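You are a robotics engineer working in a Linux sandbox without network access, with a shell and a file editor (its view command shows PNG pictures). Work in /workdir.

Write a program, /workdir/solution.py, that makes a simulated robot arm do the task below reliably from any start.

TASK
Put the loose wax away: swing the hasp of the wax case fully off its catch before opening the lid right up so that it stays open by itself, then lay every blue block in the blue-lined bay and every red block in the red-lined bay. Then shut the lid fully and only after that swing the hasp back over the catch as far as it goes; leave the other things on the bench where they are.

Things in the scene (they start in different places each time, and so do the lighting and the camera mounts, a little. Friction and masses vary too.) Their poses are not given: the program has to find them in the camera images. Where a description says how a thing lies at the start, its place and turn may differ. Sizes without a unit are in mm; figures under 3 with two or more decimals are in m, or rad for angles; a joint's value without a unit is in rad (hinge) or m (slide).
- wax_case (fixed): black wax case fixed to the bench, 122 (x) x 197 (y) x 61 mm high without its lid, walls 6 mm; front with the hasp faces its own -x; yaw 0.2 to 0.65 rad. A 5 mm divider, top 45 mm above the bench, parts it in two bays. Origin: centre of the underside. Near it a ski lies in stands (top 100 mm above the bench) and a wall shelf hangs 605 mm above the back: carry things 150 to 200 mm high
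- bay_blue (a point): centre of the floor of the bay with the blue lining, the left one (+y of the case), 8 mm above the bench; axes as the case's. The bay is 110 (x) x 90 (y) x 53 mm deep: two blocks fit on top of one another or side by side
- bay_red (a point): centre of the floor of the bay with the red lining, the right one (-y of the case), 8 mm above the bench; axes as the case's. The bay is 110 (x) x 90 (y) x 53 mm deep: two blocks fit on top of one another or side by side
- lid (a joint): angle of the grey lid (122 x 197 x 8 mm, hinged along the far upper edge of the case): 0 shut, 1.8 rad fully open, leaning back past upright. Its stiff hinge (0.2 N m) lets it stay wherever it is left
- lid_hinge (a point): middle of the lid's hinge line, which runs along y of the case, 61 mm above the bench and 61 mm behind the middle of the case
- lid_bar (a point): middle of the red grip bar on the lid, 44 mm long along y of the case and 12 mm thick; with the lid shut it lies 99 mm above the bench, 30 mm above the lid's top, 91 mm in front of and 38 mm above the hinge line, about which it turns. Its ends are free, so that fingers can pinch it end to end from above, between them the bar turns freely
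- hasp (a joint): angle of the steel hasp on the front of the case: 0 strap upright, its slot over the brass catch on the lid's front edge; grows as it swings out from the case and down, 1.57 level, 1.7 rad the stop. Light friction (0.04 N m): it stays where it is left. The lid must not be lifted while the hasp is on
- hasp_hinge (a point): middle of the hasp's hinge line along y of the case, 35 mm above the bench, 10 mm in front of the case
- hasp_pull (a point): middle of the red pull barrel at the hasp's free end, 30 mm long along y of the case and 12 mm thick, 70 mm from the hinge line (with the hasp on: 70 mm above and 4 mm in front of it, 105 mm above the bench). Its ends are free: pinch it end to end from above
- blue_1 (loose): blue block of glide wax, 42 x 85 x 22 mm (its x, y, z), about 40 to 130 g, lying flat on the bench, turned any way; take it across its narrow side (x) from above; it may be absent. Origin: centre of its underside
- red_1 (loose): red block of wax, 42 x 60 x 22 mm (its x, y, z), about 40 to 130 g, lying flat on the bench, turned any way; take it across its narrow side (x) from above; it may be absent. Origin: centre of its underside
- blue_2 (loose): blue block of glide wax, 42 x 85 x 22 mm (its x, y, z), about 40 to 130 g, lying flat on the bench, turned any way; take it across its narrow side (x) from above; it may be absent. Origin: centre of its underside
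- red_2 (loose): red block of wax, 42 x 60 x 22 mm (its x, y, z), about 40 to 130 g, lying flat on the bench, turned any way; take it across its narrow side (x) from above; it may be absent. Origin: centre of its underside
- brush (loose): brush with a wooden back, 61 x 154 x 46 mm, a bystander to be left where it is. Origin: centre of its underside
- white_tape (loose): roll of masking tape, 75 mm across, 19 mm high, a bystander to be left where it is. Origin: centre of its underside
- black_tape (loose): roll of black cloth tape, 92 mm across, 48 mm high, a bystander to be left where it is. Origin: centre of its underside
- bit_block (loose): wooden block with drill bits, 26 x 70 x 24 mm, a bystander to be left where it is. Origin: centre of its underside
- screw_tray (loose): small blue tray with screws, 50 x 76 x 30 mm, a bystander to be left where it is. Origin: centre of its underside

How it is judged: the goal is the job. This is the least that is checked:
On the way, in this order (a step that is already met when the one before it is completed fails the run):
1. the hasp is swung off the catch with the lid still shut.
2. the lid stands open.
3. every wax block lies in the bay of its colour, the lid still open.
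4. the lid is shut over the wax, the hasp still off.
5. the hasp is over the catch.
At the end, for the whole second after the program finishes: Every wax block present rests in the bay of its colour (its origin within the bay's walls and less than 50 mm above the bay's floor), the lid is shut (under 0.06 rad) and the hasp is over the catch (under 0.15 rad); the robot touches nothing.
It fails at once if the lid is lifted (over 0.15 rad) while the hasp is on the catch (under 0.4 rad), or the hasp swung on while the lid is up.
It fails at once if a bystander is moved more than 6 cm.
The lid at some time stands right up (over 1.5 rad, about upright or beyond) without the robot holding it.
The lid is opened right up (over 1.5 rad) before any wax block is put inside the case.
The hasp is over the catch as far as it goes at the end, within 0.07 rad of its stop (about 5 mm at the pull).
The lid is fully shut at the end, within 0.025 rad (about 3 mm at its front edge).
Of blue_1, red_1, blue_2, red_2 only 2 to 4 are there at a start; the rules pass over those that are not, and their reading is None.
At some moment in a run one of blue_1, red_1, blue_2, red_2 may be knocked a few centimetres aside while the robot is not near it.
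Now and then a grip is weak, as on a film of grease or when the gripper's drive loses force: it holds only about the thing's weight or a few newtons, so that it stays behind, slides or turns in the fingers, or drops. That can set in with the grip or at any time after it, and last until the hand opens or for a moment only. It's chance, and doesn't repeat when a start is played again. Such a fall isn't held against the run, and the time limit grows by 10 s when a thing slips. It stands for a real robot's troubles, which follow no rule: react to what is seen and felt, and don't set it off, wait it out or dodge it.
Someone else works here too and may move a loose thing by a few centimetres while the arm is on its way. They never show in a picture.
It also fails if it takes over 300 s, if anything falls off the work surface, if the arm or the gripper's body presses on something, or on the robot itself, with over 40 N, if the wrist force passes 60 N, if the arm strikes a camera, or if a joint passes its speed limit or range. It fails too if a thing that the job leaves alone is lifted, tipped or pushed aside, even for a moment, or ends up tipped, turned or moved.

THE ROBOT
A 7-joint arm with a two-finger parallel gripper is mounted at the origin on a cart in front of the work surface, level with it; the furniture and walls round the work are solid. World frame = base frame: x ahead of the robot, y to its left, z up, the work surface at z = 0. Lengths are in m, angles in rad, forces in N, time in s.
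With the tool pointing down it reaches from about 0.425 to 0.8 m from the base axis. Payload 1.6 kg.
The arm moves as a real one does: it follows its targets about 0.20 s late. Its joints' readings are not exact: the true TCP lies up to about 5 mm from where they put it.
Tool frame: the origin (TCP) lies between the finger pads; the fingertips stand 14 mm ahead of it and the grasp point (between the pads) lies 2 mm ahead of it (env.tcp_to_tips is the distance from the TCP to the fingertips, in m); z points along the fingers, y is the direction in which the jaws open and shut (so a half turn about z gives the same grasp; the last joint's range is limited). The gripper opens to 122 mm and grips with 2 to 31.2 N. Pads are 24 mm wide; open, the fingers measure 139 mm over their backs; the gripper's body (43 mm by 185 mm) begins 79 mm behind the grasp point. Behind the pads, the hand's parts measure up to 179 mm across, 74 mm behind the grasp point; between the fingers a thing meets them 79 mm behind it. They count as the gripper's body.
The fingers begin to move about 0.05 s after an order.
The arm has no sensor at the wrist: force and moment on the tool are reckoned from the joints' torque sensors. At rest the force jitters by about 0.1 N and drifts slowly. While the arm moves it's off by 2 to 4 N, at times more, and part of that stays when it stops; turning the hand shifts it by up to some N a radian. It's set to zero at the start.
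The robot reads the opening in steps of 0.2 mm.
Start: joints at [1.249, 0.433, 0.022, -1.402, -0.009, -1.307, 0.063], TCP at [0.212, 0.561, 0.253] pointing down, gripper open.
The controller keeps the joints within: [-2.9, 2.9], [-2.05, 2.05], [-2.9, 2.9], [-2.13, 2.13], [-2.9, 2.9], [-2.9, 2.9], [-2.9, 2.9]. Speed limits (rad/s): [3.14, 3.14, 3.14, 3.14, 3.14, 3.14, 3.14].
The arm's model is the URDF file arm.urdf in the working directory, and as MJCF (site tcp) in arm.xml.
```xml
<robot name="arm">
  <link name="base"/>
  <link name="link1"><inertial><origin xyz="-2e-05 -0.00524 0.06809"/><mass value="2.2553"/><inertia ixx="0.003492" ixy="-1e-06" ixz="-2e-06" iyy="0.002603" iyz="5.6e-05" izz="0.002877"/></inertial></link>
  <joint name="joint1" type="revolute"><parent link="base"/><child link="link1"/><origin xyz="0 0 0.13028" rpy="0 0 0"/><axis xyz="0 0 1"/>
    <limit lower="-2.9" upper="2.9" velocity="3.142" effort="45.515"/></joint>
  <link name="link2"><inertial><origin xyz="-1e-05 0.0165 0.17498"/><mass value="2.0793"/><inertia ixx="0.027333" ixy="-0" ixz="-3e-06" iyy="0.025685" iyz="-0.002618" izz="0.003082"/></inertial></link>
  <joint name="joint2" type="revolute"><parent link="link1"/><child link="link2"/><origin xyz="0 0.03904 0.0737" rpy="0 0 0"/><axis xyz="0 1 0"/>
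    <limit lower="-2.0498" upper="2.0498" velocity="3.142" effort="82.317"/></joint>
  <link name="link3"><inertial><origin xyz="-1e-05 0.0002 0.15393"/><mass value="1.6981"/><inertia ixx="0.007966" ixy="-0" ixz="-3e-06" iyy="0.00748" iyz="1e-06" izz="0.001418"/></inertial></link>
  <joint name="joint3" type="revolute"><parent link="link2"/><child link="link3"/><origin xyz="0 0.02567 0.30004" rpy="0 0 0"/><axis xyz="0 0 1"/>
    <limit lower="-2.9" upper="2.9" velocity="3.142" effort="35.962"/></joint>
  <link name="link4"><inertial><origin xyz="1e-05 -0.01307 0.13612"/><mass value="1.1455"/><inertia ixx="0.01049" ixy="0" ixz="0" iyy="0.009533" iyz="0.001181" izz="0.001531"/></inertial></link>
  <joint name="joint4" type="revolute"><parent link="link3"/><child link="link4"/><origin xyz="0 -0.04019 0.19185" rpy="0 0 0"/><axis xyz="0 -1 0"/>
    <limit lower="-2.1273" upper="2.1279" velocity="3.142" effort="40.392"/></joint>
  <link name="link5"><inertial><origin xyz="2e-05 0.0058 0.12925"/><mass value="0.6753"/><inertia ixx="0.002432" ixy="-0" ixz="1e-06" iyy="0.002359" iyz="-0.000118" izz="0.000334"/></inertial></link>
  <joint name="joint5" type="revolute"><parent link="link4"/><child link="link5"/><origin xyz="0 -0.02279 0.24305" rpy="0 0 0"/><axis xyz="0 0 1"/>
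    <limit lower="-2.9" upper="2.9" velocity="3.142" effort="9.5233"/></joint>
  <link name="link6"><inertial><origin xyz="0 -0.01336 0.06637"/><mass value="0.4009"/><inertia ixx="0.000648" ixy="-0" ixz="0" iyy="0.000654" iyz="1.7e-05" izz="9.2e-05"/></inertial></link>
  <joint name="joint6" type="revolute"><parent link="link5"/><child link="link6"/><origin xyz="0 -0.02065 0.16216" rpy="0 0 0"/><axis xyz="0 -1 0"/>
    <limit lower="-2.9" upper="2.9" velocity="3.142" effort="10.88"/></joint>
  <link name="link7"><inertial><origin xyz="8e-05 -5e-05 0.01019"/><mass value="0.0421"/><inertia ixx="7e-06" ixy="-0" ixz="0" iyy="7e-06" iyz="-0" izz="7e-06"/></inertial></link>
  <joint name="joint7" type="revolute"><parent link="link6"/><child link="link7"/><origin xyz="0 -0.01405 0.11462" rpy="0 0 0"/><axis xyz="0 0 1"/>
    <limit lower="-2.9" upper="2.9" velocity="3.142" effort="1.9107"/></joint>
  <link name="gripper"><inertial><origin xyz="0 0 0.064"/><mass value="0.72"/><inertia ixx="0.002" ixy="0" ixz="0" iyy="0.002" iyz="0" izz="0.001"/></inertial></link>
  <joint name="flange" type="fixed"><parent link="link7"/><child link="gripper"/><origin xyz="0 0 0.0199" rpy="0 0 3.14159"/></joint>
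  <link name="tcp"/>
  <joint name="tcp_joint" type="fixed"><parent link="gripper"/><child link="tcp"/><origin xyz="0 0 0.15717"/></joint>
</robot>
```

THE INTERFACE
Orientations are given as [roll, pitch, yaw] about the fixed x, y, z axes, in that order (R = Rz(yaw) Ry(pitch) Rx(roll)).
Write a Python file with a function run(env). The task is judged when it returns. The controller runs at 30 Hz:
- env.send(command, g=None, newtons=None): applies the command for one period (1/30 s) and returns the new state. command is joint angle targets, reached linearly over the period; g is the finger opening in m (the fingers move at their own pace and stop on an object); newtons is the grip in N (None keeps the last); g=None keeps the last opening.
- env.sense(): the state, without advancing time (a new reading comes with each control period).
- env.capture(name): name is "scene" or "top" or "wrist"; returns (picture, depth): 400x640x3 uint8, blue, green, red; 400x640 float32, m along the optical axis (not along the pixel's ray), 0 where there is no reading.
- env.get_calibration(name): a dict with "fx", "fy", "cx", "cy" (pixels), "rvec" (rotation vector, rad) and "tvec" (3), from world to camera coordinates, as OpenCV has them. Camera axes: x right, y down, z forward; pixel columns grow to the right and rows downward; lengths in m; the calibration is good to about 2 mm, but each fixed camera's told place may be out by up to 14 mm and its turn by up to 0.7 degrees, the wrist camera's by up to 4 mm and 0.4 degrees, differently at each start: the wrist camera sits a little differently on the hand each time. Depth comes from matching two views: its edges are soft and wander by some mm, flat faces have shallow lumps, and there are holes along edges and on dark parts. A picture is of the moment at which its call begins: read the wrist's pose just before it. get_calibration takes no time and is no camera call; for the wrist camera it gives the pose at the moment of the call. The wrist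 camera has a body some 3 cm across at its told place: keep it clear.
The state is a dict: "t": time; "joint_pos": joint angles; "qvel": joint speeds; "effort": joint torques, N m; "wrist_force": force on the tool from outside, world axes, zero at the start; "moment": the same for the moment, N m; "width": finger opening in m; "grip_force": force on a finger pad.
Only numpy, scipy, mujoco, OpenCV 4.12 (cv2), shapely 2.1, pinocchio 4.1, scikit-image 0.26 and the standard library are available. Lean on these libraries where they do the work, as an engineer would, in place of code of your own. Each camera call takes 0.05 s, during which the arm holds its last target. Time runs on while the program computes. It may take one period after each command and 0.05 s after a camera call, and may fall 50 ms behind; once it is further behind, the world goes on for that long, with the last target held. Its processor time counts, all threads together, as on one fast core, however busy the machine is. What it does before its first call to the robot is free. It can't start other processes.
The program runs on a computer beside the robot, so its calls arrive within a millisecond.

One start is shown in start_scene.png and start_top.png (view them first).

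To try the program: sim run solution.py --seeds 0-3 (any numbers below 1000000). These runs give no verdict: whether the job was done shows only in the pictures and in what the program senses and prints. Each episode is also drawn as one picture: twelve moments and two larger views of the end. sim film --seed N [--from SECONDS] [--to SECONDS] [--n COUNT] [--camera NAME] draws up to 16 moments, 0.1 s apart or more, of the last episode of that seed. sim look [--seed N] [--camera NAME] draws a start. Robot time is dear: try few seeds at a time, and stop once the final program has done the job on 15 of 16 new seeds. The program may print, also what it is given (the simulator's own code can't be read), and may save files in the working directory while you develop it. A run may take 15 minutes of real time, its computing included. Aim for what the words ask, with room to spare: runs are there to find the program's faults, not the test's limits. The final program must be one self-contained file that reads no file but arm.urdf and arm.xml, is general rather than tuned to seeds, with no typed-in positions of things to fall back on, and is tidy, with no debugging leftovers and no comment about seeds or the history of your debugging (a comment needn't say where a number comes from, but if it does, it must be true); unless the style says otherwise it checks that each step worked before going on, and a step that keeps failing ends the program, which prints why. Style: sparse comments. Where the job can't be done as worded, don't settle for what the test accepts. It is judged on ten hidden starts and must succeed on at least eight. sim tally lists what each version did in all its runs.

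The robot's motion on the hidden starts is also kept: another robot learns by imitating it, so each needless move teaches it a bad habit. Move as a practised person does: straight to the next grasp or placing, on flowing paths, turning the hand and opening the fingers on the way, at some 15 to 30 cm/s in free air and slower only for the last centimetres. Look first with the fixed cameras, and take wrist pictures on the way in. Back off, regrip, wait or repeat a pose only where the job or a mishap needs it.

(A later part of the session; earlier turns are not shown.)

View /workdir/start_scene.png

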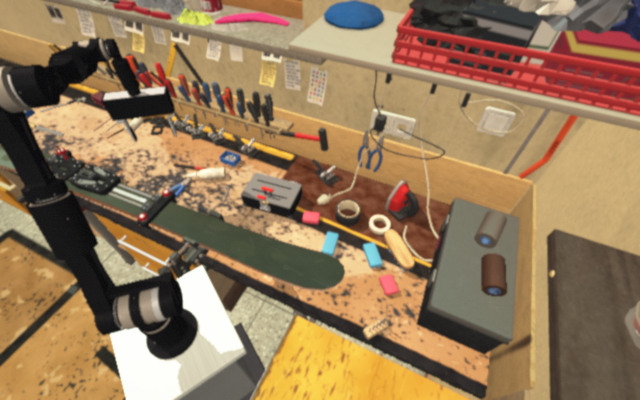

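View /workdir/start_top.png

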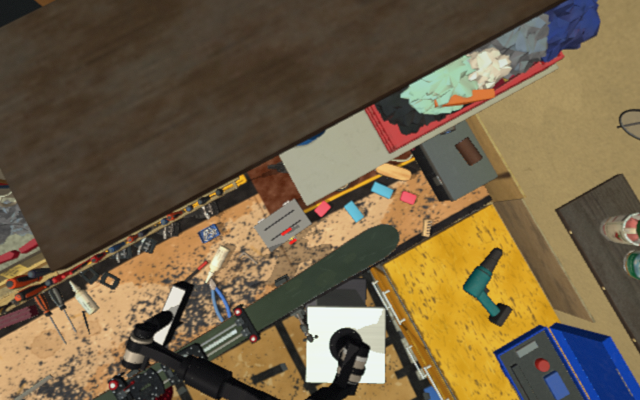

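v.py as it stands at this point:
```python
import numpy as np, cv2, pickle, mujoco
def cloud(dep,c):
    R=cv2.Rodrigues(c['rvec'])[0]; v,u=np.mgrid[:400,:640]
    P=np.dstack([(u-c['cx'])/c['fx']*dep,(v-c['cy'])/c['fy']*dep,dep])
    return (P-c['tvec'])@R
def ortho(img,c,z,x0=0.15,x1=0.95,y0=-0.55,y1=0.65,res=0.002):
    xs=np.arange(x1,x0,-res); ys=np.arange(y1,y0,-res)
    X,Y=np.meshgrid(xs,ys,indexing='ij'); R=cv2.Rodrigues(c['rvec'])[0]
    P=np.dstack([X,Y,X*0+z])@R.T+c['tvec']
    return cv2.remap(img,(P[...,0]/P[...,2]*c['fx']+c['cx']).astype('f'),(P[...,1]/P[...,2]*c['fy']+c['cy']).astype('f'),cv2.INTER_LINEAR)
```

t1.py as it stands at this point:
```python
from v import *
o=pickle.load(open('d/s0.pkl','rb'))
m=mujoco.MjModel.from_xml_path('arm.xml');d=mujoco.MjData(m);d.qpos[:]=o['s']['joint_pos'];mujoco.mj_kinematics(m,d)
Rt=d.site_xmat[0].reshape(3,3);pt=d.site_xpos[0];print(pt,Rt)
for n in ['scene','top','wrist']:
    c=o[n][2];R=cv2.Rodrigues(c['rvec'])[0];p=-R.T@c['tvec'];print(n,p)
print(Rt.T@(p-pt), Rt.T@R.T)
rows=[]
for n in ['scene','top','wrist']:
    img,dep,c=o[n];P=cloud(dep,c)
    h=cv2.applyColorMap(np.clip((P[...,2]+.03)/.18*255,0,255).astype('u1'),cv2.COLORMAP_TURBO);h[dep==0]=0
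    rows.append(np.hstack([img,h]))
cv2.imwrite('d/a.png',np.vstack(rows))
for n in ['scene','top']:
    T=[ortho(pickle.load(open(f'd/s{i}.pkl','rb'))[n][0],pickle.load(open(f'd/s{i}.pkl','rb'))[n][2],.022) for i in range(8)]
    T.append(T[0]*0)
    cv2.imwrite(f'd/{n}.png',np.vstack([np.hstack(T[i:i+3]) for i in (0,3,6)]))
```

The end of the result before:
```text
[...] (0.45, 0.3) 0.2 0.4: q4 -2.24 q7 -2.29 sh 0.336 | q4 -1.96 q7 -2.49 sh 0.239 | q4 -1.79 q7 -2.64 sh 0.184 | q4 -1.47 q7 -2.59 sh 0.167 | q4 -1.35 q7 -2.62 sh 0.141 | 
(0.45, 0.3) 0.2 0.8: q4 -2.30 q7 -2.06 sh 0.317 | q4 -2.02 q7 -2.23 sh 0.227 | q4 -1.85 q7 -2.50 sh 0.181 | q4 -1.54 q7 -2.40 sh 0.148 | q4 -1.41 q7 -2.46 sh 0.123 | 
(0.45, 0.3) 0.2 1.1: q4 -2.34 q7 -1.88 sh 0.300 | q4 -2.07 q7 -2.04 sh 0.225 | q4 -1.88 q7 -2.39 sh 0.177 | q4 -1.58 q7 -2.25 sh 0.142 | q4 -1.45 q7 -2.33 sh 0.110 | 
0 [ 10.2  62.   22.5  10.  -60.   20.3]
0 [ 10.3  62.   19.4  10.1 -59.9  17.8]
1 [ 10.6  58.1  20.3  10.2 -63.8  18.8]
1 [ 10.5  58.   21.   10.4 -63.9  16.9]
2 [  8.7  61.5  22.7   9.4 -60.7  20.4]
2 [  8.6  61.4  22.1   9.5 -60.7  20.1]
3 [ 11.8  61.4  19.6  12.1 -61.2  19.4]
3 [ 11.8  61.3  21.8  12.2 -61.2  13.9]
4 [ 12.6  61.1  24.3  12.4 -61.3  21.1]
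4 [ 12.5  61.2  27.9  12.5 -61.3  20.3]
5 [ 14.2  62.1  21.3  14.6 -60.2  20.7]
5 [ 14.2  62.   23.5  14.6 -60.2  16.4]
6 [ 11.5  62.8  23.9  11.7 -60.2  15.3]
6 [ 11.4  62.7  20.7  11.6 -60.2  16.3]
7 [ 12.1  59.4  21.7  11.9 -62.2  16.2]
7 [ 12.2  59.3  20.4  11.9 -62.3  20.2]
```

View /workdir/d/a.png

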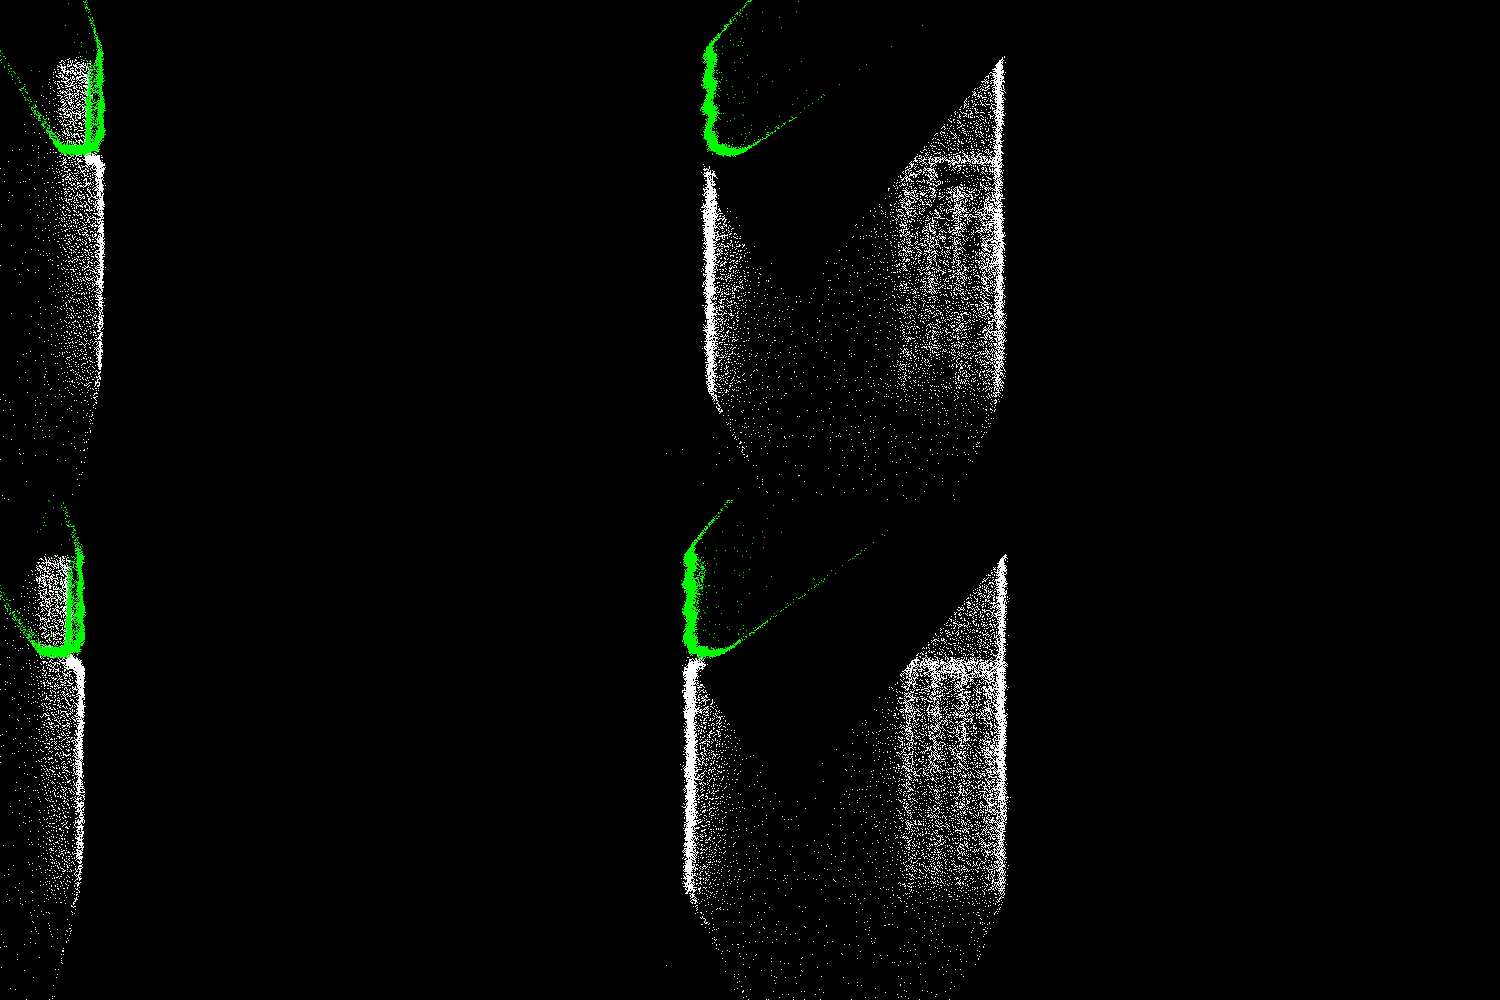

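```bash
cd /workdir; cat > p1.py <<'E'
"""Puts the loose wax blocks into the wax case, then shuts and latches it.

A hand pose is [x, y, z, yaw, pitch, roll, elbow]: pitch and roll are zero with the
fingers pointing down, and elbow is the angle of joint 3.
"""
import itertools
import time
from collections import deque
from dataclasses import dataclass

import cv2
import mujoco
import numpy as np
from scipy import ndimage
from scipy.spatial import cKDTree
from scipy.spatial.transform import Rotation

DT = 1 / 30
SPEED = 0.28
SLOW = 0.05
ACCEL = 0.9
METRIC = np.array([1, 1, 1, 0.16, 0.25, 0.25, 0.2])  # path length per unit of each pose coordinate
JOINT_RANGE = np.array([2.9, 2.05, 2.9, 2.127, 2.9, 2.9, 2.9])
JOINT_STEP = 2.4 * DT


class Failure(Exception):
    """A step that keeps failing."""


def rot_z(angle):
    c, s = np.cos(angle), np.sin(angle)
    return np.array([[c, -s, 0], [s, c, 0], [0, 0, 1]])


def wrap(angle, period=2 * np.pi):
    return (angle + period / 2) % period - period / 2


def hand_rotation(pose):
    return Rotation.from_euler("xyz", [np.pi + pose[5], pose[4], pose[3]]).as_matrix()


def at_height(pose, z):
    return np.r_[pose[:2], z, pose[3:]]


def rounded(points, radii):
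    """Dense path through the points; each corner is cut (before, after) metres along its legs."""
    knots = [points[0]]
    t = np.linspace(0, 1, 14)[:, None]
    for a, b, c, (before, after) in zip(points, points[1:], points[2:], radii):
        enter = b + (a - b) * min(before / (np.linalg.norm((a - b) * METRIC) + 1e-9), 1 if a is points[0] else 0.5)
        leave = b + (c - b) * min(after / (np.linalg.norm((c - b) * METRIC) + 1e-9), 1 if c is points[-1] else 0.5)
        knots.extend((1 - t) ** 2 * enter + 2 * t * (1 - t) * b + t ** 2 * leave)
    return np.array(knots + [points[-1]])


class Arm:
    """Streams smooth paths to the robot, one control period per tick."""

    def __init__(self, env):
        self.env = env
        self.model = mujoco.MjModel.from_xml_path("arm.xml")
        self.data = mujoco.MjData(self.model)
        self.state = env.sense()
        self.q = np.array(self.state["joint_pos"])
        position, rotation = self.forward(self.q)
        roll, pitch, yaw = Rotation.from_matrix(rotation).as_euler("xyz")
        self.pose = np.r_[position, yaw, pitch, wrap(roll - np.pi), self.q[2]]
        self.recent = deque([self.pose] * 4, maxlen=4)
        self.queue = deque()
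        self.opening = self.newtons = None
        self.clock = time.process_time()

    def forward(self, q):
        self.data.qpos[:] = q
        mujoco.mj_kinematics(self.model, self.data)
        return self.data.site_xpos[0].copy(), self.data.site_xmat[0].reshape(3, 3).copy()

    def inverse(self, pose, q=None):
        """Joint angles for a pose, or None if there are none."""
        if q is None:
            bearing = np.arctan2(pose[1], pose[0])
            q = [bearing - 0.7 * pose[6], 0.55, 0, -1.7, 0, -1.0, bearing - pose[3] + 0.5 * pose[6]]
        q = np.array(q)
        q[2] = pose[6]
        goal, jacobian, free = hand_rotation(pose), np.zeros((6, 7)), [0, 1, 3, 4, 5, 6]
        for _ in range(25):
            position, rotation = self.forward(q)
            error = np.r_[pose[:3] - position, cv2.Rodrigues(goal @ rotation.T)[0].ravel()]
            if np.abs(error).max() < 3e-5:
                return q
            mujoco.mj_comPos(self.model, self.data)
            mujoco.mj_jacSite(self.model, self.data, jacobian[:3], jacobian[3:], 0)
            step = np.linalg.solve(jacobian[:, free], error)
            q[free] += step * min(1, 0.4 / np.abs(step).max())
        return None

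    def reaches(self, pose, margin=0.05):
        q = self.inverse(pose)
        return q is not None and bool(np.all(np.abs(q) < JOINT_RANGE - margin))

    def with_elbow(self, pose):
        """The pose with the nearest elbow angle that keeps the joints in range, or None."""
        for change in (0, 0.15, -0.15, 0.3, -0.3, 0.5, -0.5, -0.8, -1.1):
            option = np.r_[pose[:6], pose[6] + change]
            if -0.3 <= option[6] <= 1.4 and self.reaches(option):
                return option
        return None

    @property
    def tcp(self):
        return self.forward(self.state["joint_pos"])[0]

    @property
    def force(self):
        return np.array(self.state["wrist_force"])

    @property
    def width(self):
        return self.state["width"]

    def follow(self, path, speed=SPEED, gentle_start=False):
        """Queues a dense path in place of the present one, easing into its end."""
        path = np.vstack([self.pose, path])
        length = np.r_[0, np.cumsum(np.linalg.norm(np.diff(path, axis=0) * METRIC, axis=1) + 1e-9)]
        v = np.linalg.norm((self.recent[-1] - self.recent[-2]) * METRIC) / DT
        s, stations = 0.0, []
        while s < length[-1]:
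            left = length[-1] - s
            limit = min(speed, SLOW + 4 * left, np.sqrt(2 * ACCEL * left), SLOW + 6 * s if gentle_start else speed)
            v = min(limit, v + ACCEL * DT)
            s += max(v, 0.005) * DT
            stations.append(s)
        self.queue = deque(np.column_stack([np.interp(stations, length, column) for column in path.T]))

    def move(self, points, radii=(), **pace):
        self.follow(rounded([self.pose, *points], radii), **pace)

    def tick(self):
        if self.queue:
            self.pose = self.queue.popleft()
        self.recent.append(self.pose)
        q = self.inverse(np.mean(self.recent, axis=0), self.q)
        if q is None:
            raise Failure("the path leaves the arm's reach")
        step = np.clip(q, 0.015 - JOINT_RANGE, JOINT_RANGE - 0.015) - self.q
        self.q = self.q + step * min(1, JOINT_STEP / (np.abs(step).max() + 1e-12))
        self.state = self.env.send(self.q, g=self.opening, newtons=self.newtons)
        self.clock = time.process_time()

    def keep_going(self):
        """Called during long computations, so that the arm does not stall."""
        if time.process_time() - self.clock > 0.015:
            self.tick()

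    def run(self, until=lambda: False):
        """Runs the queued path until the arm has arrived (False) or the condition holds (True)."""
        settling = 0
        while settling < 16:
            if until():
                return True
            self.tick()
            settling += not self.queue
            if settling > 3 and np.linalg.norm(self.tcp - self.pose[:3]) < 0.0015:
                break
        return False

    def halt(self):
        """Drops the rest of the path and holds the hand where it really is."""
        self.queue.clear()
        self.pose = np.r_[self.tcp, self.pose[3:]]
        self.recent.extend([self.pose] * self.recent.maxlen)

    def grip(self, newtons):
        self.opening, self.newtons = 0.0, newtons
        widths = []
        while len(widths) < 60 and (len(widths) < 6 or widths[-3] - widths[-1] > 0.0003):
            self.tick()
            widths.append(self.width)
        return self.width

    def release(self, opening):
        self.opening = opening
        for _ in range(20):
            self.tick()
            if self.width > opening - 0.003:
                break
E
cat p1.py > e1.py; cat >> e1.py <<'E'
import pickle
def cloud(dep,c):
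    R=cv2.Rodrigues(c['rvec'])[0]; v,u=np.mgrid[:400,:640]
    P=np.dstack([(u-c['cx'])/c['fx']*dep,(v-c['cy'])/c['fy']*dep,dep])
    return (P-c['tvec'])@R
def run(env):
    a=Arm(env); S=[];L=[]
    def snap(n='wrist'):
        s=env.sense();c=env.get_calibration(n);t=time.process_time();S.append((n,*env.capture(n),c,s));print(n,s['t'],env.sense()['t'],time.process_time()-t)
    snap();snap('top');snap('scene')
    P=cloud(S[1][2],S[1][3]);z=P[...,2];z=z-np.median(z[(abs(z)<.025)&(P[...,0]>.3)&(P[...,1]>0)&(P[...,1]<.6)])
    m=cv2.morphologyEx(((z>.05)&(z<.12)).astype('u1'),cv2.MORPH_CLOSE,np.ones((3,3)));m=cv2.morphologyEx(m,cv2.MORPH_OPEN,np.ones((9,9)))
    n,l=cv2.connectedComponents(m)
    r=min((cv2.minAreaRect(P[(l==i)&(abs(z-.07)<.03)][:,:2].astype('f')) for i in range(1,n)),key=lambda r:abs(min(r[1])-.122)+abs(max(r[1])-.197));print(r)
    cy=np.radians(r[2])%(np.pi/2);c=np.r_[r[0],0]
    def H(x,y,z):return np.r_[c+rot_z(cy)@[x,y,z],cy+np.pi,0,0,.9]
    def log():
        L.append((a.state['t'],*np.mean(a.recent,0)[:3],*a.tcp,*a.force,a.width));return False
    a.opening=.06
    a.move([H(-.075,0,.24),H(-.075,0,.15)],[(.1,.05)])
    for z in (.225,.2,.175):
        a.run(lambda:log() or a.tcp[2]<z);snap()
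    a.run(log)
    for i in range(15):a.tick();log()
    snap()
    a.move([H(-.075,0,.2),np.r_[.56,-.05,.19,2.2,0,0,.9]],[(.04,.04)]);a.run(log);snap()
    pickle.dump((S,L),open('d/e1.pkl','wb'))
E
sim run e1.py --seeds 5; cat > t4.py <<'E'
from v import *
np.set_printoptions(suppress=True,precision=4,linewidth=200)
S,L=pickle.load(open('d/e1.pkl','rb'));print(np.array(L)[::3][:60])
rows=[]
for n,img,dep,c,s in [S[3],S[4],S[6],S[7]]:
    P=cloud(dep,c);h=cv2.applyColorMap(np.clip((P[...,2]+.01)/.14*255,0,255).astype('u1'),cv2.COLORMAP_TURBO);h[dep==0]=0
    rows.append(np.hstack([img,h]))
cv2.imwrite('d/a.png',np.vstack(rows))
E
python t4.py
```

View /workdir/d/a.png

```text
seed 5: ran (7.47 s)
  peaks (forces smoothed over 0.04 s; joint_speed as a share of its limit): {'wrist_N': 1.66, 'joint_speed': 0.44}
  printed:
    wrist 0.0 0.05 0.012293520999999974
    top 0.05 0.1 0.007809995000000014
    scene 0.1 0.15 0.009121584999999988
    ((0.5298641920089722, 0.31244927644729614), (0.12745139002799988, 0.19858169555664062), 16.278297424316406)
    wrist 2.4167 2.4667 0.0057201550000000045
    wrist 2.5667 2.6167 0.005919715999999964
    wrist 2.75 2.8 0.008205118000000011
    wrist 3.7 3.75 0.005707834000000078
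    wrist 6.1167 6.1667 0.006006245000000021
seed 5 drawn, picture: /workdir/pics/film_9_5.png
1 run
[[ 0.      0.2105  0.5621  0.2521  0.2105  0.5621  0.2521  0.      0.      0.      0.1219]
 [ 0.25    0.2116  0.5609  0.252   0.2105  0.5622  0.2522 -0.1511 -0.7435 -0.0589  0.1176]
 [ 0.35    0.2164  0.5556  0.2518  0.2104  0.5622  0.2526  0.4971 -0.6046 -0.2535  0.1007]
 [ 0.45    0.2254  0.5458  0.2513  0.2107  0.5627  0.2542  1.0248  0.5688  0.2296  0.0814]
 [ 0.55    0.2375  0.5325  0.2508  0.2144  0.5578  0.2543 -1.0268  1.8997 -0.4844  0.0641]
 [ 0.65    0.2504  0.5185  0.2501  0.2251  0.5474  0.2539  0.0644 -0.998   1.3567  0.0605]
 [ 0.75    0.2632  0.5044  0.2495  0.2368  0.5351  0.2536 -0.5465 -0.0037  0.6079  0.06  ]
 [ 0.85    0.2761  0.4904  0.2489  0.2497  0.5215  0.2531 -0.9119 -1.1377  0.2637  0.06  ]
 [ 0.95    0.2889  0.4763  0.2482  0.2627  0.5077  0.2526 -0.3909 -0.5118  0.4137  0.06  ]
 [ 1.05    0.3017  0.4623  0.2476  0.2757  0.4937  0.2521 -2.4299 -1.9542 -0.2512  0.06  ]
 [ 1.15    0.3146  0.4482  0.247   0.2891  0.4795  0.2516 -0.6717 -1.7511  0.4695  0.06  ]
 [ 1.25    0.3274  0.4342  0.2464  0.3038  0.464   0.251  -1.3728 -0.8265 -0.5144  0.06  ]
 [ 1.35    0.3403  0.4201  0.2457  0.3184  0.4484  0.2504 -2.2139 -1.6624  0.0052  0.06  ]
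 [ 1.45    0.3531  0.4061  0.2451  0.3324  0.4334  0.2498 -0.8539 -1.5676  0.7342  0.06  ]
 [ 1.55    0.3659  0.392   0.2445  0.3458  0.4188  0.2492 -1.8242 -1.6621  0.9522  0.06  ]
 [ 1.65    0.3788  0.378   0.2439  0.3585  0.4047  0.2486 -2.2499 -2.5771 -0.8851  0.06  ]
 [ 1.75    0.3916  0.3639  0.2432  0.3713  0.3906  0.248  -2.4779 -3.2226  1.3831  0.06  ]
 [ 1.85    0.4044  0.3499  0.2426  0.3841  0.3764  0.2474 -1.0337 -2.5394  0.1146  0.06  ]
 [ 1.95    0.4173  0.3358  0.2416  0.3969  0.3622  0.2467 -2.4931 -3.3653  0.5534  0.06  ]
 [ 2.05    0.43    0.3219  0.2386  0.4097  0.3478  0.2464 -0.0534 -3.2653 -0.3245  0.06  ]
 [ 2.15    0.4424  0.3084  0.2314  0.4224  0.3336  0.2464 -1.1957 -4.4227 -0.2508  0.06  ]
 [ 2.25    0.4527  0.297   0.2161  0.4343  0.3193  0.2436 -2.204  -3.5828  1.0369  0.06  ]
 [ 2.35    0.4575  0.2918  0.193   0.4462  0.3057  0.2344 -2.0172 -3.2636  1.726   0.06  ]
 [ 2.4167  0.4579  0.2914  0.1792  0.4534  0.2976  0.2239 -0.5833 -4.4547  2.2144  0.06  ]
 [ 2.5667  0.4579  0.2914  0.1647  0.4603  0.2887  0.1973 -0.4881 -5.4501  0.2654  0.06  ]
 [ 2.6833  0.4579  0.2914  0.1579  0.4604  0.29    0.1802 -0.0166 -5.5686  1.0306  0.06  ]
 [ 2.75    0.4579  0.2914  0.1529  0.4599  0.2903  0.1729 -0.3451 -4.5038  1.0024  0.06  ]
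 [ 2.9     0.4579  0.2914  0.15    0.459   0.2901  0.1591  0.7351 -4.5145  0.8204  0.06  ]
 [ 3.      0.4579  0.2914  0.15    0.459   0.29    0.154   1.5045 -4.6448  0.5654  0.06  ]
 [ 3.1     0.4579  0.2914  0.15    0.4589  0.29    0.1516  0.0607 -4.0428  0.371   0.06  ]
 [ 3.2333  0.4579  0.2914  0.15    0.4585  0.2906  0.1505  0.5787 -5.4011  0.7976  0.06  ]
 [ 3.3333  0.4579  0.2914  0.15    0.4583  0.291   0.1503 -0.3541 -5.4408  0.7395  0.06  ]
 [ 3.4333  0.4579  0.2914  0.15    0.4581  0.2913  0.1501 -0.1831 -5.5167  0.2163  0.06  ]
 [ 3.5333  0.4579  0.2914  0.15    0.4579  0.2914  0.1501 -0.1053 -5.519  -0.184   0.06  ]
 [ 3.6333  0.4579  0.2914  0.15    0.4579  0.2915  0.15   -0.1095 -5.5846 -0.1964  0.06  ]
 [ 3.7     0.4579  0.2914  0.15    0.4578  0.2915  0.15    0.0309 -5.6702 -0.1105  0.06  ]
 [ 3.85    0.4579  0.2914  0.1525  0.4578  0.2916  0.15   -0.2056 -6.0043 -0.1622  0.06  ]
 [ 3.95    0.4579  0.2912  0.163   0.4577  0.2915  0.15   -0.4322 -5.9182  0.0143  0.06  ]
 [ 4.05    0.4592  0.2869  0.1813  0.4552  0.2912  0.151   1.3626 -5.1095 -0.4023  0.06  ]
 [ 4.15    0.4642  0.2704  0.1963  0.455   0.29    0.1632  0.5146 -4.6421 -2.3423  0.06  ]
 [ 4.25    0.4711  0.2473  0.1987  0.4566  0.2886  0.1805 -1.3302 -2.1498 -0.3483  0.06  ]
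 [ 4.35    0.4781  0.2238  0.198   0.4634  0.2718  0.192  -0.1647 -2.5631  0.4404  0.06  ]
 [ 4.45    0.4851  0.2003  0.1973  0.4713  0.2483  0.1973 -0.6353 -2.0192  0.7655  0.06  ]
 [ 4.55    0.4921  0.1769  0.1966  0.4806  0.2275  0.1994 -0.092  -4.0417 -0.2323  0.06  ]
 [ 4.65    0.4992  0.1534  0.196   0.4873  0.2044  0.1993 -0.3936 -1.861  -0.583   0.06  ]
 [ 4.75    0.5062  0.1299  0.1953  0.4946  0.1809  0.1988 -1.4276 -2.1249  0.3454  0.06  ]
 [ 4.85    0.5132  0.1064  0.1946  0.5019  0.1574  0.1982 -0.9903 -2.0845 -0.353   0.06  ]
 [ 4.95    0.5203  0.0829  0.1939  0.5088  0.134   0.1982 -1.2839 -2.1937  0.4814  0.06  ]
 [ 5.05    0.5273  0.0594  0.1932  0.5149  0.1102  0.1982 -1.1902 -1.3016  0.6956  0.06  ]
 [ 5.15    0.5343  0.0359  0.1925  0.52    0.0867  0.1969 -0.6851 -1.9501  1.3811  0.06  ]
 [ 5.25    0.5413  0.0124  0.1918  0.5261  0.0628  0.1964 -0.1737 -1.4896 -0.0954  0.06  ]
 [ 5.35    0.5481 -0.0103  0.1912  0.5334  0.0395  0.1958 -1.0166 -2.216   0.105   0.06  ]
 [ 5.45    0.5534 -0.0278  0.1907  0.5405  0.0163  0.1952  0.2469 -2.5    -1.2547  0.06  ]
 [ 5.55    0.5568 -0.0392  0.1903  0.5468 -0.0061  0.1946  0.2536 -1.3659 -0.4696  0.06  ]
 [ 5.65    0.559  -0.0466  0.1901  0.5515 -0.0268  0.1941 -1.5399 -3.7335 -0.342   0.06  ]
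 [ 5.75    0.56   -0.0499  0.19    0.5556 -0.0353  0.1933 -0.6448 -1.3724  0.3867  0.06  ]
 [ 5.85    0.56   -0.05    0.19    0.5589 -0.0432  0.1922 -0.4111 -2.1402  1.2274  0.06  ]
 [ 5.95    0.56   -0.05    0.19    0.5594 -0.047   0.1912 -0.5571 -0.3101  0.4575  0.06  ]
 [ 6.05    0.56   -0.05    0.19    0.5598 -0.0481  0.1907  0.5451 -0.1273  0.2516  0.06  ]]
```

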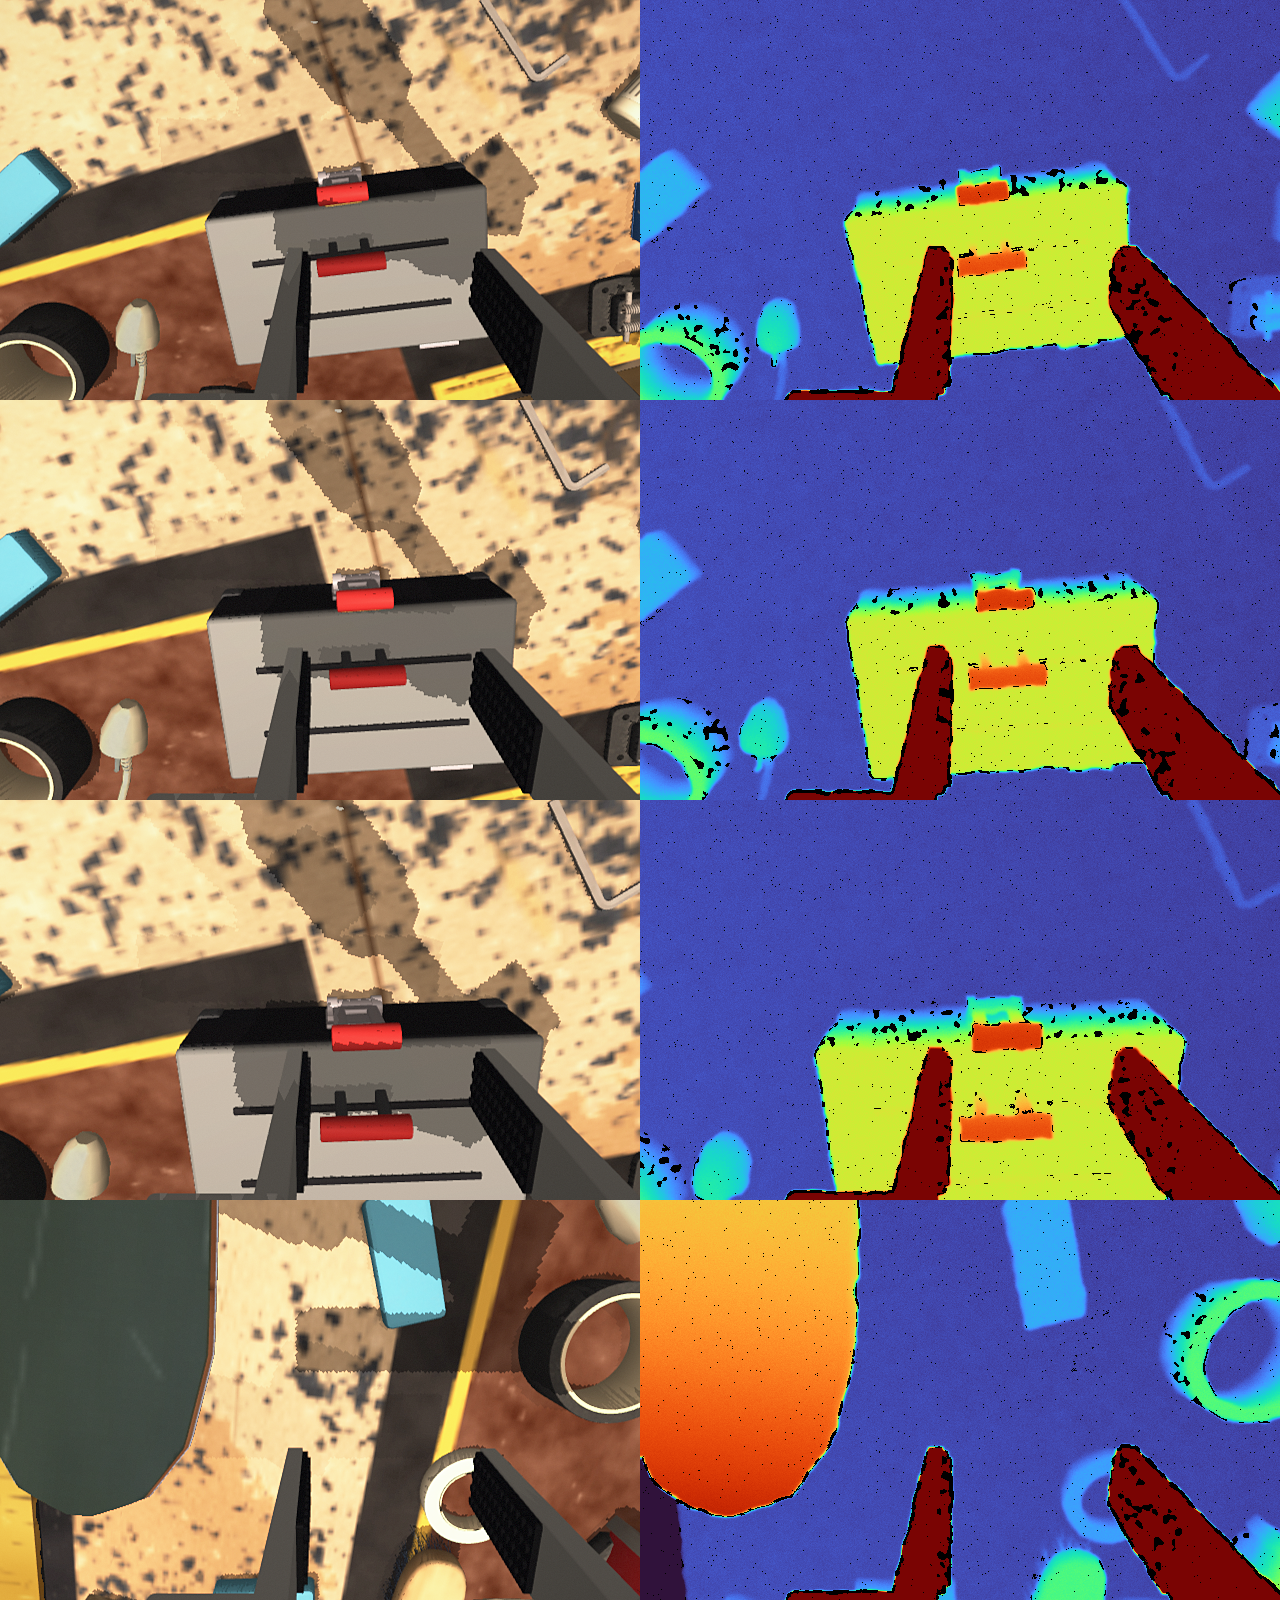

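```bash
cd /workdir; cat > t5.py <<'E'
from v import *
np.set_printoptions(suppress=True,precision=3,linewidth=200)
m=mujoco.MjModel.from_xml_path('arm.xml');d=mujoco.MjData(m)
def fk(q):
    d.qpos[:]=q;mujoco.mj_kinematics(m,d);return d.site_xpos[0].copy(),d.site_xmat[0].reshape(3,3).copy()
for i in range(8):
    o=pickle.load(open(f'd/s{i}.pkl','rb'));p,R=fk(o['s']['joint_pos']);out=[]
    for n in ['wrist','wrist2']:
        img,dep,c=o[n];Q=(cloud(dep,c)[(dep>0)&(dep<.2)]-p)@R*1000
        F=Q[Q[:,1]>0];G=F[(F[:,2]>-12)&(F[:,2]<6)];y=np.median(G[abs(G[:,0])<6,1]);H=F[(abs(F[:,1]-y)<1)&(abs(F[:,0])<7)&(F[:,2]>0)]
        out+=[np.percentile(H[:,2],95)]
    P=cloud(dep,c)[dep>0];print(i,'tip',np.round(out,1),'bench',np.median(P[abs(P[:,2])<.01,2]).round(4))
    if i in (0,3,4,6):
      for n in ['top','scene']:
        img,dep,c=o[n];P=cloud(dep,c);h=cv2.cvtColor(img,cv2.COLOR_BGR2HSV).astype(int);r=np.hypot(P[...,0],P[...,1]);ok=(dep>0)&(r<.85)&(P[...,0]>.1)&(P[...,2]<.16)&(P[...,2]>-.02)&(h[...,1]>70)&(h[...,2]>70)
        h[...,0]=np.where(h[...,0]<40,h[...,0]+180,h[...,0])
        for nm,k in [('b',(h[...,0]>85)&(h[...,0]<120)),('r',(h[...,0]>165)&(h[...,0]<183))]:
            N,l=cv2.connectedComponents((k&ok).astype('u1'))
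            for j in range(1,N):
                if (l==j).sum()>25:print('   ',n,nm,(l==j).sum(),np.median(P[l==j],0),np.median(h[l==j],0))
S,L=pickle.load(open('d/e1.pkl','rb'));n,img,dep,c,s=S[7];p,R=fk(s['joint_pos']);Q=(cloud(dep,c)[(dep>0)&(dep<.2)]-p)@R*1000
for z in range(-80,15,8):
    F=Q[(abs(Q[:,2]-z)<2)&(Q[:,1]<0)&(Q[:,0]>10)]
    if len(F):print(z,np.percentile(F[:,1],[2,98]),np.percentile(F[:,0],[50,98]))
P=np.vstack([cloud(S[i][2],S[i][3])[S[i][2]>0] for i in (1,2)]);P=P[(P[:,0]>.5)&(P[:,2]>.12)&(P[:,2]<.5)]
for y in np.arange(.3,.6,.03):
    print(round(y,2),[np.percentile(F[:,0],3).round(3) if len(F:=P[(abs(P[:,1]-y)<.015)&(abs(P[:,2]-z)<.02)])>3 else None for z in (.14,.18,.22,.26,.3,.34,.42,.48)])
E
python t5.py | sed 's/np.float64//g'
```

```text
0 tip [8.6 8.4] bench 0.0055
    top b 209 [ 0.542 -0.035  0.025] [ 97. 128. 208.]
    top b 51 [0.459 0.561 0.016] [110. 120. 135.]
    top b 36 [0.438 0.618 0.011] [110.  114.  113.5]
    top b 738 [ 0.247 -0.534  0.045] [ 88. 140. 105.]
    top b 232 [0.171 0.52  0.017] [108. 108. 104.]
    top b 100 [ 0.105 -0.834  0.102] [111. 213.  92.]
    top r 148 [ 0.606 -0.28   0.026] [177. 152. 243.]
    top r 110 [0.61  0.028 0.026] [177. 153. 243.]
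    top r 44 [0.465 0.314 0.093] [181.  189.5 215.5]
    top r 36 [0.165 0.423 0.118] [180. 169. 144.]
    scene b 90 [0.432 0.566 0.033] [112.  90. 120.]
    scene b 46 [0.198 0.525 0.025] [111.   84.5 141. ]
    scene b 199 [ 0.536 -0.039  0.031] [ 95. 101. 227.]
    scene r 58 [0.712 0.377 0.145] [182.  184.5 208. ]
    scene r 30 [0.455 0.303 0.111] [182.  169.5 226.5]
    scene r 271 [ 0.826 -0.048  0.084] [182. 188. 165.]
    scene r 194 [0.604 0.03  0.03 ] [178.  134.  249.5]
    scene r 254 [ 0.592 -0.29   0.028] [178. 131. 253.]
1 tip [8.8 8.8] bench 0.0052
2 tip [9.3 9.5] bench 0.0039
3 tip [8.4 9. ] bench 0.0041
    top b 201 [ 0.548 -0.099  0.032] [ 98. 131. 212.]
    top b 202 [ 0.534 -0.237  0.031] [ 98. 131. 210.]
    top b 49 [0.465 0.51  0.017] [110. 120. 159.]
    top b 46 [0.445 0.562 0.014] [110.5 115.  120.5]
    top b 677 [ 0.244 -0.552  0.057] [ 89. 139. 105.]
    top b 109 [0.168 0.481 0.016] [109. 145. 150.]
    top b 88 [0.147 0.518 0.015] [106.  103.5 139.5]
    top r 41 [0.426 0.24  0.097] [181. 166. 221.]
    top r 35 [0.153 0.406 0.122] [180. 162. 150.]
    scene b 115 [0.453 0.542 0.007] [109. 123. 113.]
    scene b 70 [0.195 0.528 0.001] [109. 104.  88.]
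    scene b 221 [ 0.55  -0.087  0.017] [ 96. 114. 223.]
    scene b 361 [ 0.532 -0.227  0.017] [ 96. 114. 225.]
    scene r 77 [0.712 0.383 0.126] [181. 191. 198.]
    scene r 28 [0.152 0.413 0.102] [180.  146.5 113. ]
    scene r 58 [0.427 0.259 0.083] [181.  147.5 204.5]
    scene r 282 [ 0.83  -0.038  0.068] [180.  198.  153.5]
    scene r 39 [0.382 0.244 0.086] [181. 156. 206.]
4 tip [11.9 12.9] bench -0.0003
    top b 97 [0.405 0.604 0.002] [110. 119. 156.]
    top b 728 [ 0.227 -0.531  0.028] [ 88. 143. 128.]
    top b 219 [ 0.159  0.527 -0.   ] [108. 110. 145.]
    top r 137 [ 0.589 -0.185  0.007] [176. 131. 245.]
    top r 163 [0.536 0.055 0.007] [176. 130. 245.]
    top r 45 [0.453 0.337 0.076] [181. 182. 232.]
    top r 37 [0.145 0.428 0.101] [178. 169. 145.]
    scene b 57 [0.392 0.589 0.016] [113.  81. 119.]
    scene b 40 [0.181 0.514 0.013] [111.  105.5 156. ]
    scene r 64 [0.704 0.385 0.134] [181.5 187.  213. ]
    scene r 31 [0.451 0.337 0.099] [182. 177. 238.]
    scene r 197 [ 0.827 -0.036  0.09 ] [182. 196. 203.]
    scene r 191 [0.534 0.049 0.022] [178. 129. 249.]
    scene r 212 [ 0.591 -0.191  0.022] [178. 122. 252.]
5 tip [11.  10.9] bench 0.0012
6 tip [8.3 8.8] bench 0.004
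    top b 208 [ 0.573 -0.04   0.025] [ 98. 123. 214.]
    top b 190 [ 0.567 -0.127  0.028] [ 98. 123. 213.]
    top b 27 [0.429 0.582 0.009] [113.  97. 125.]
    top b 130 [ 0.27  -0.536  0.058] [ 86.   95.  116.5]
    top b 117 [0.167 0.488 0.01 ] [110. 138. 170.]
    top b 90 [0.148 0.523 0.012] [107.  97. 137.]
    top b 160 [ 0.182 -0.581  0.04 ] [ 86.  98. 113.]
    top r 55 [0.709 0.38  0.137] [180. 181. 184.]
    top r 139 [ 0.518 -0.258  0.027] [177. 140. 223.]
    top r 41 [0.47  0.331 0.091] [182. 173. 197.]
    top r 35 [0.151 0.409 0.113] [179. 151. 122.]
    scene b 112 [0.433 0.561 0.023] [111.  117.5 135. ]
    scene b 89 [0.194 0.533 0.014] [109. 108. 136.]
    scene b 558 [ 0.572 -0.073  0.028] [ 95.  96. 243.]
    scene r 69 [0.714 0.388 0.142] [181. 184. 221.]
    scene r 47 [0.477 0.35  0.097] [181. 143. 231.]
    scene r 32 [0.431 0.334 0.102] [181.  157.  233.5]
    scene r 227 [ 0.832 -0.033  0.086] [182. 192. 189.]
    scene r 39 [0.153 0.417 0.117] [179. 135. 130.]
    scene r 271 [ 0.52  -0.248  0.028] [177. 120. 253.]
7 tip [8.1 8.3] bench 0.006
-72 [-55.453 -33.152] [21.478 22.256]
-64 [-59.137 -32.332] [16.763 18.511]
-56 [-39.674 -31.888] [14.377 15.268]
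-48 [-38.71  -31.985] [14.386 15.307]
-40 [-38.596 -32.092] [14.366 15.101]
-32 [-38.    -29.509] [14.183 15.18 ]
-24 [-38.051 -29.583] [14.576 15.237]
-16 [-37.781 -29.732] [14.539 15.333]
-8 [-37.424 -29.659] [14.569 15.144]
0 [-37.747 -30.245] [14.11  14.952]
8 [-37.098 -30.134] [14.45  14.941]
0.3 [(0.743), (0.744), (0.782), (0.789), (0.79), (0.791), (0.791), (0.717)]
0.33 [(0.735), (0.735), (0.765), (0.77), (0.754), (0.758), (0.761), (0.715)]
0.36 [(0.718), (0.734), (0.751), (0.749), (0.728), (0.742), (0.739), (0.696)]
0.39 [(0.699), (0.722), (0.729), (0.732), (0.724), (0.731), (0.722), (0.67)]
0.42 [(0.625), (0.647), (0.715), (0.72), (0.708), (0.708), (0.708), (0.664)]
0.45 [(0.601), (0.619), (0.695), (0.582), (0.655), (0.693), (0.685), (0.649)]
0.48 [(0.585), (0.59), (0.585), (0.58), (0.687), (0.687), (0.665), (0.631)]
0.51 [(0.568), (0.568), (0.555), (0.551), (0.632), (0.641), (0.639), (0.618)]
0.54 [(0.548), (0.55), (0.553), (0.551), (0.623), (0.624), (0.634), (0.6)]
0.57 [(0.527), (0.527), (0.523), (0.527), (0.622), (0.627), (0.616), (0.581)]
```

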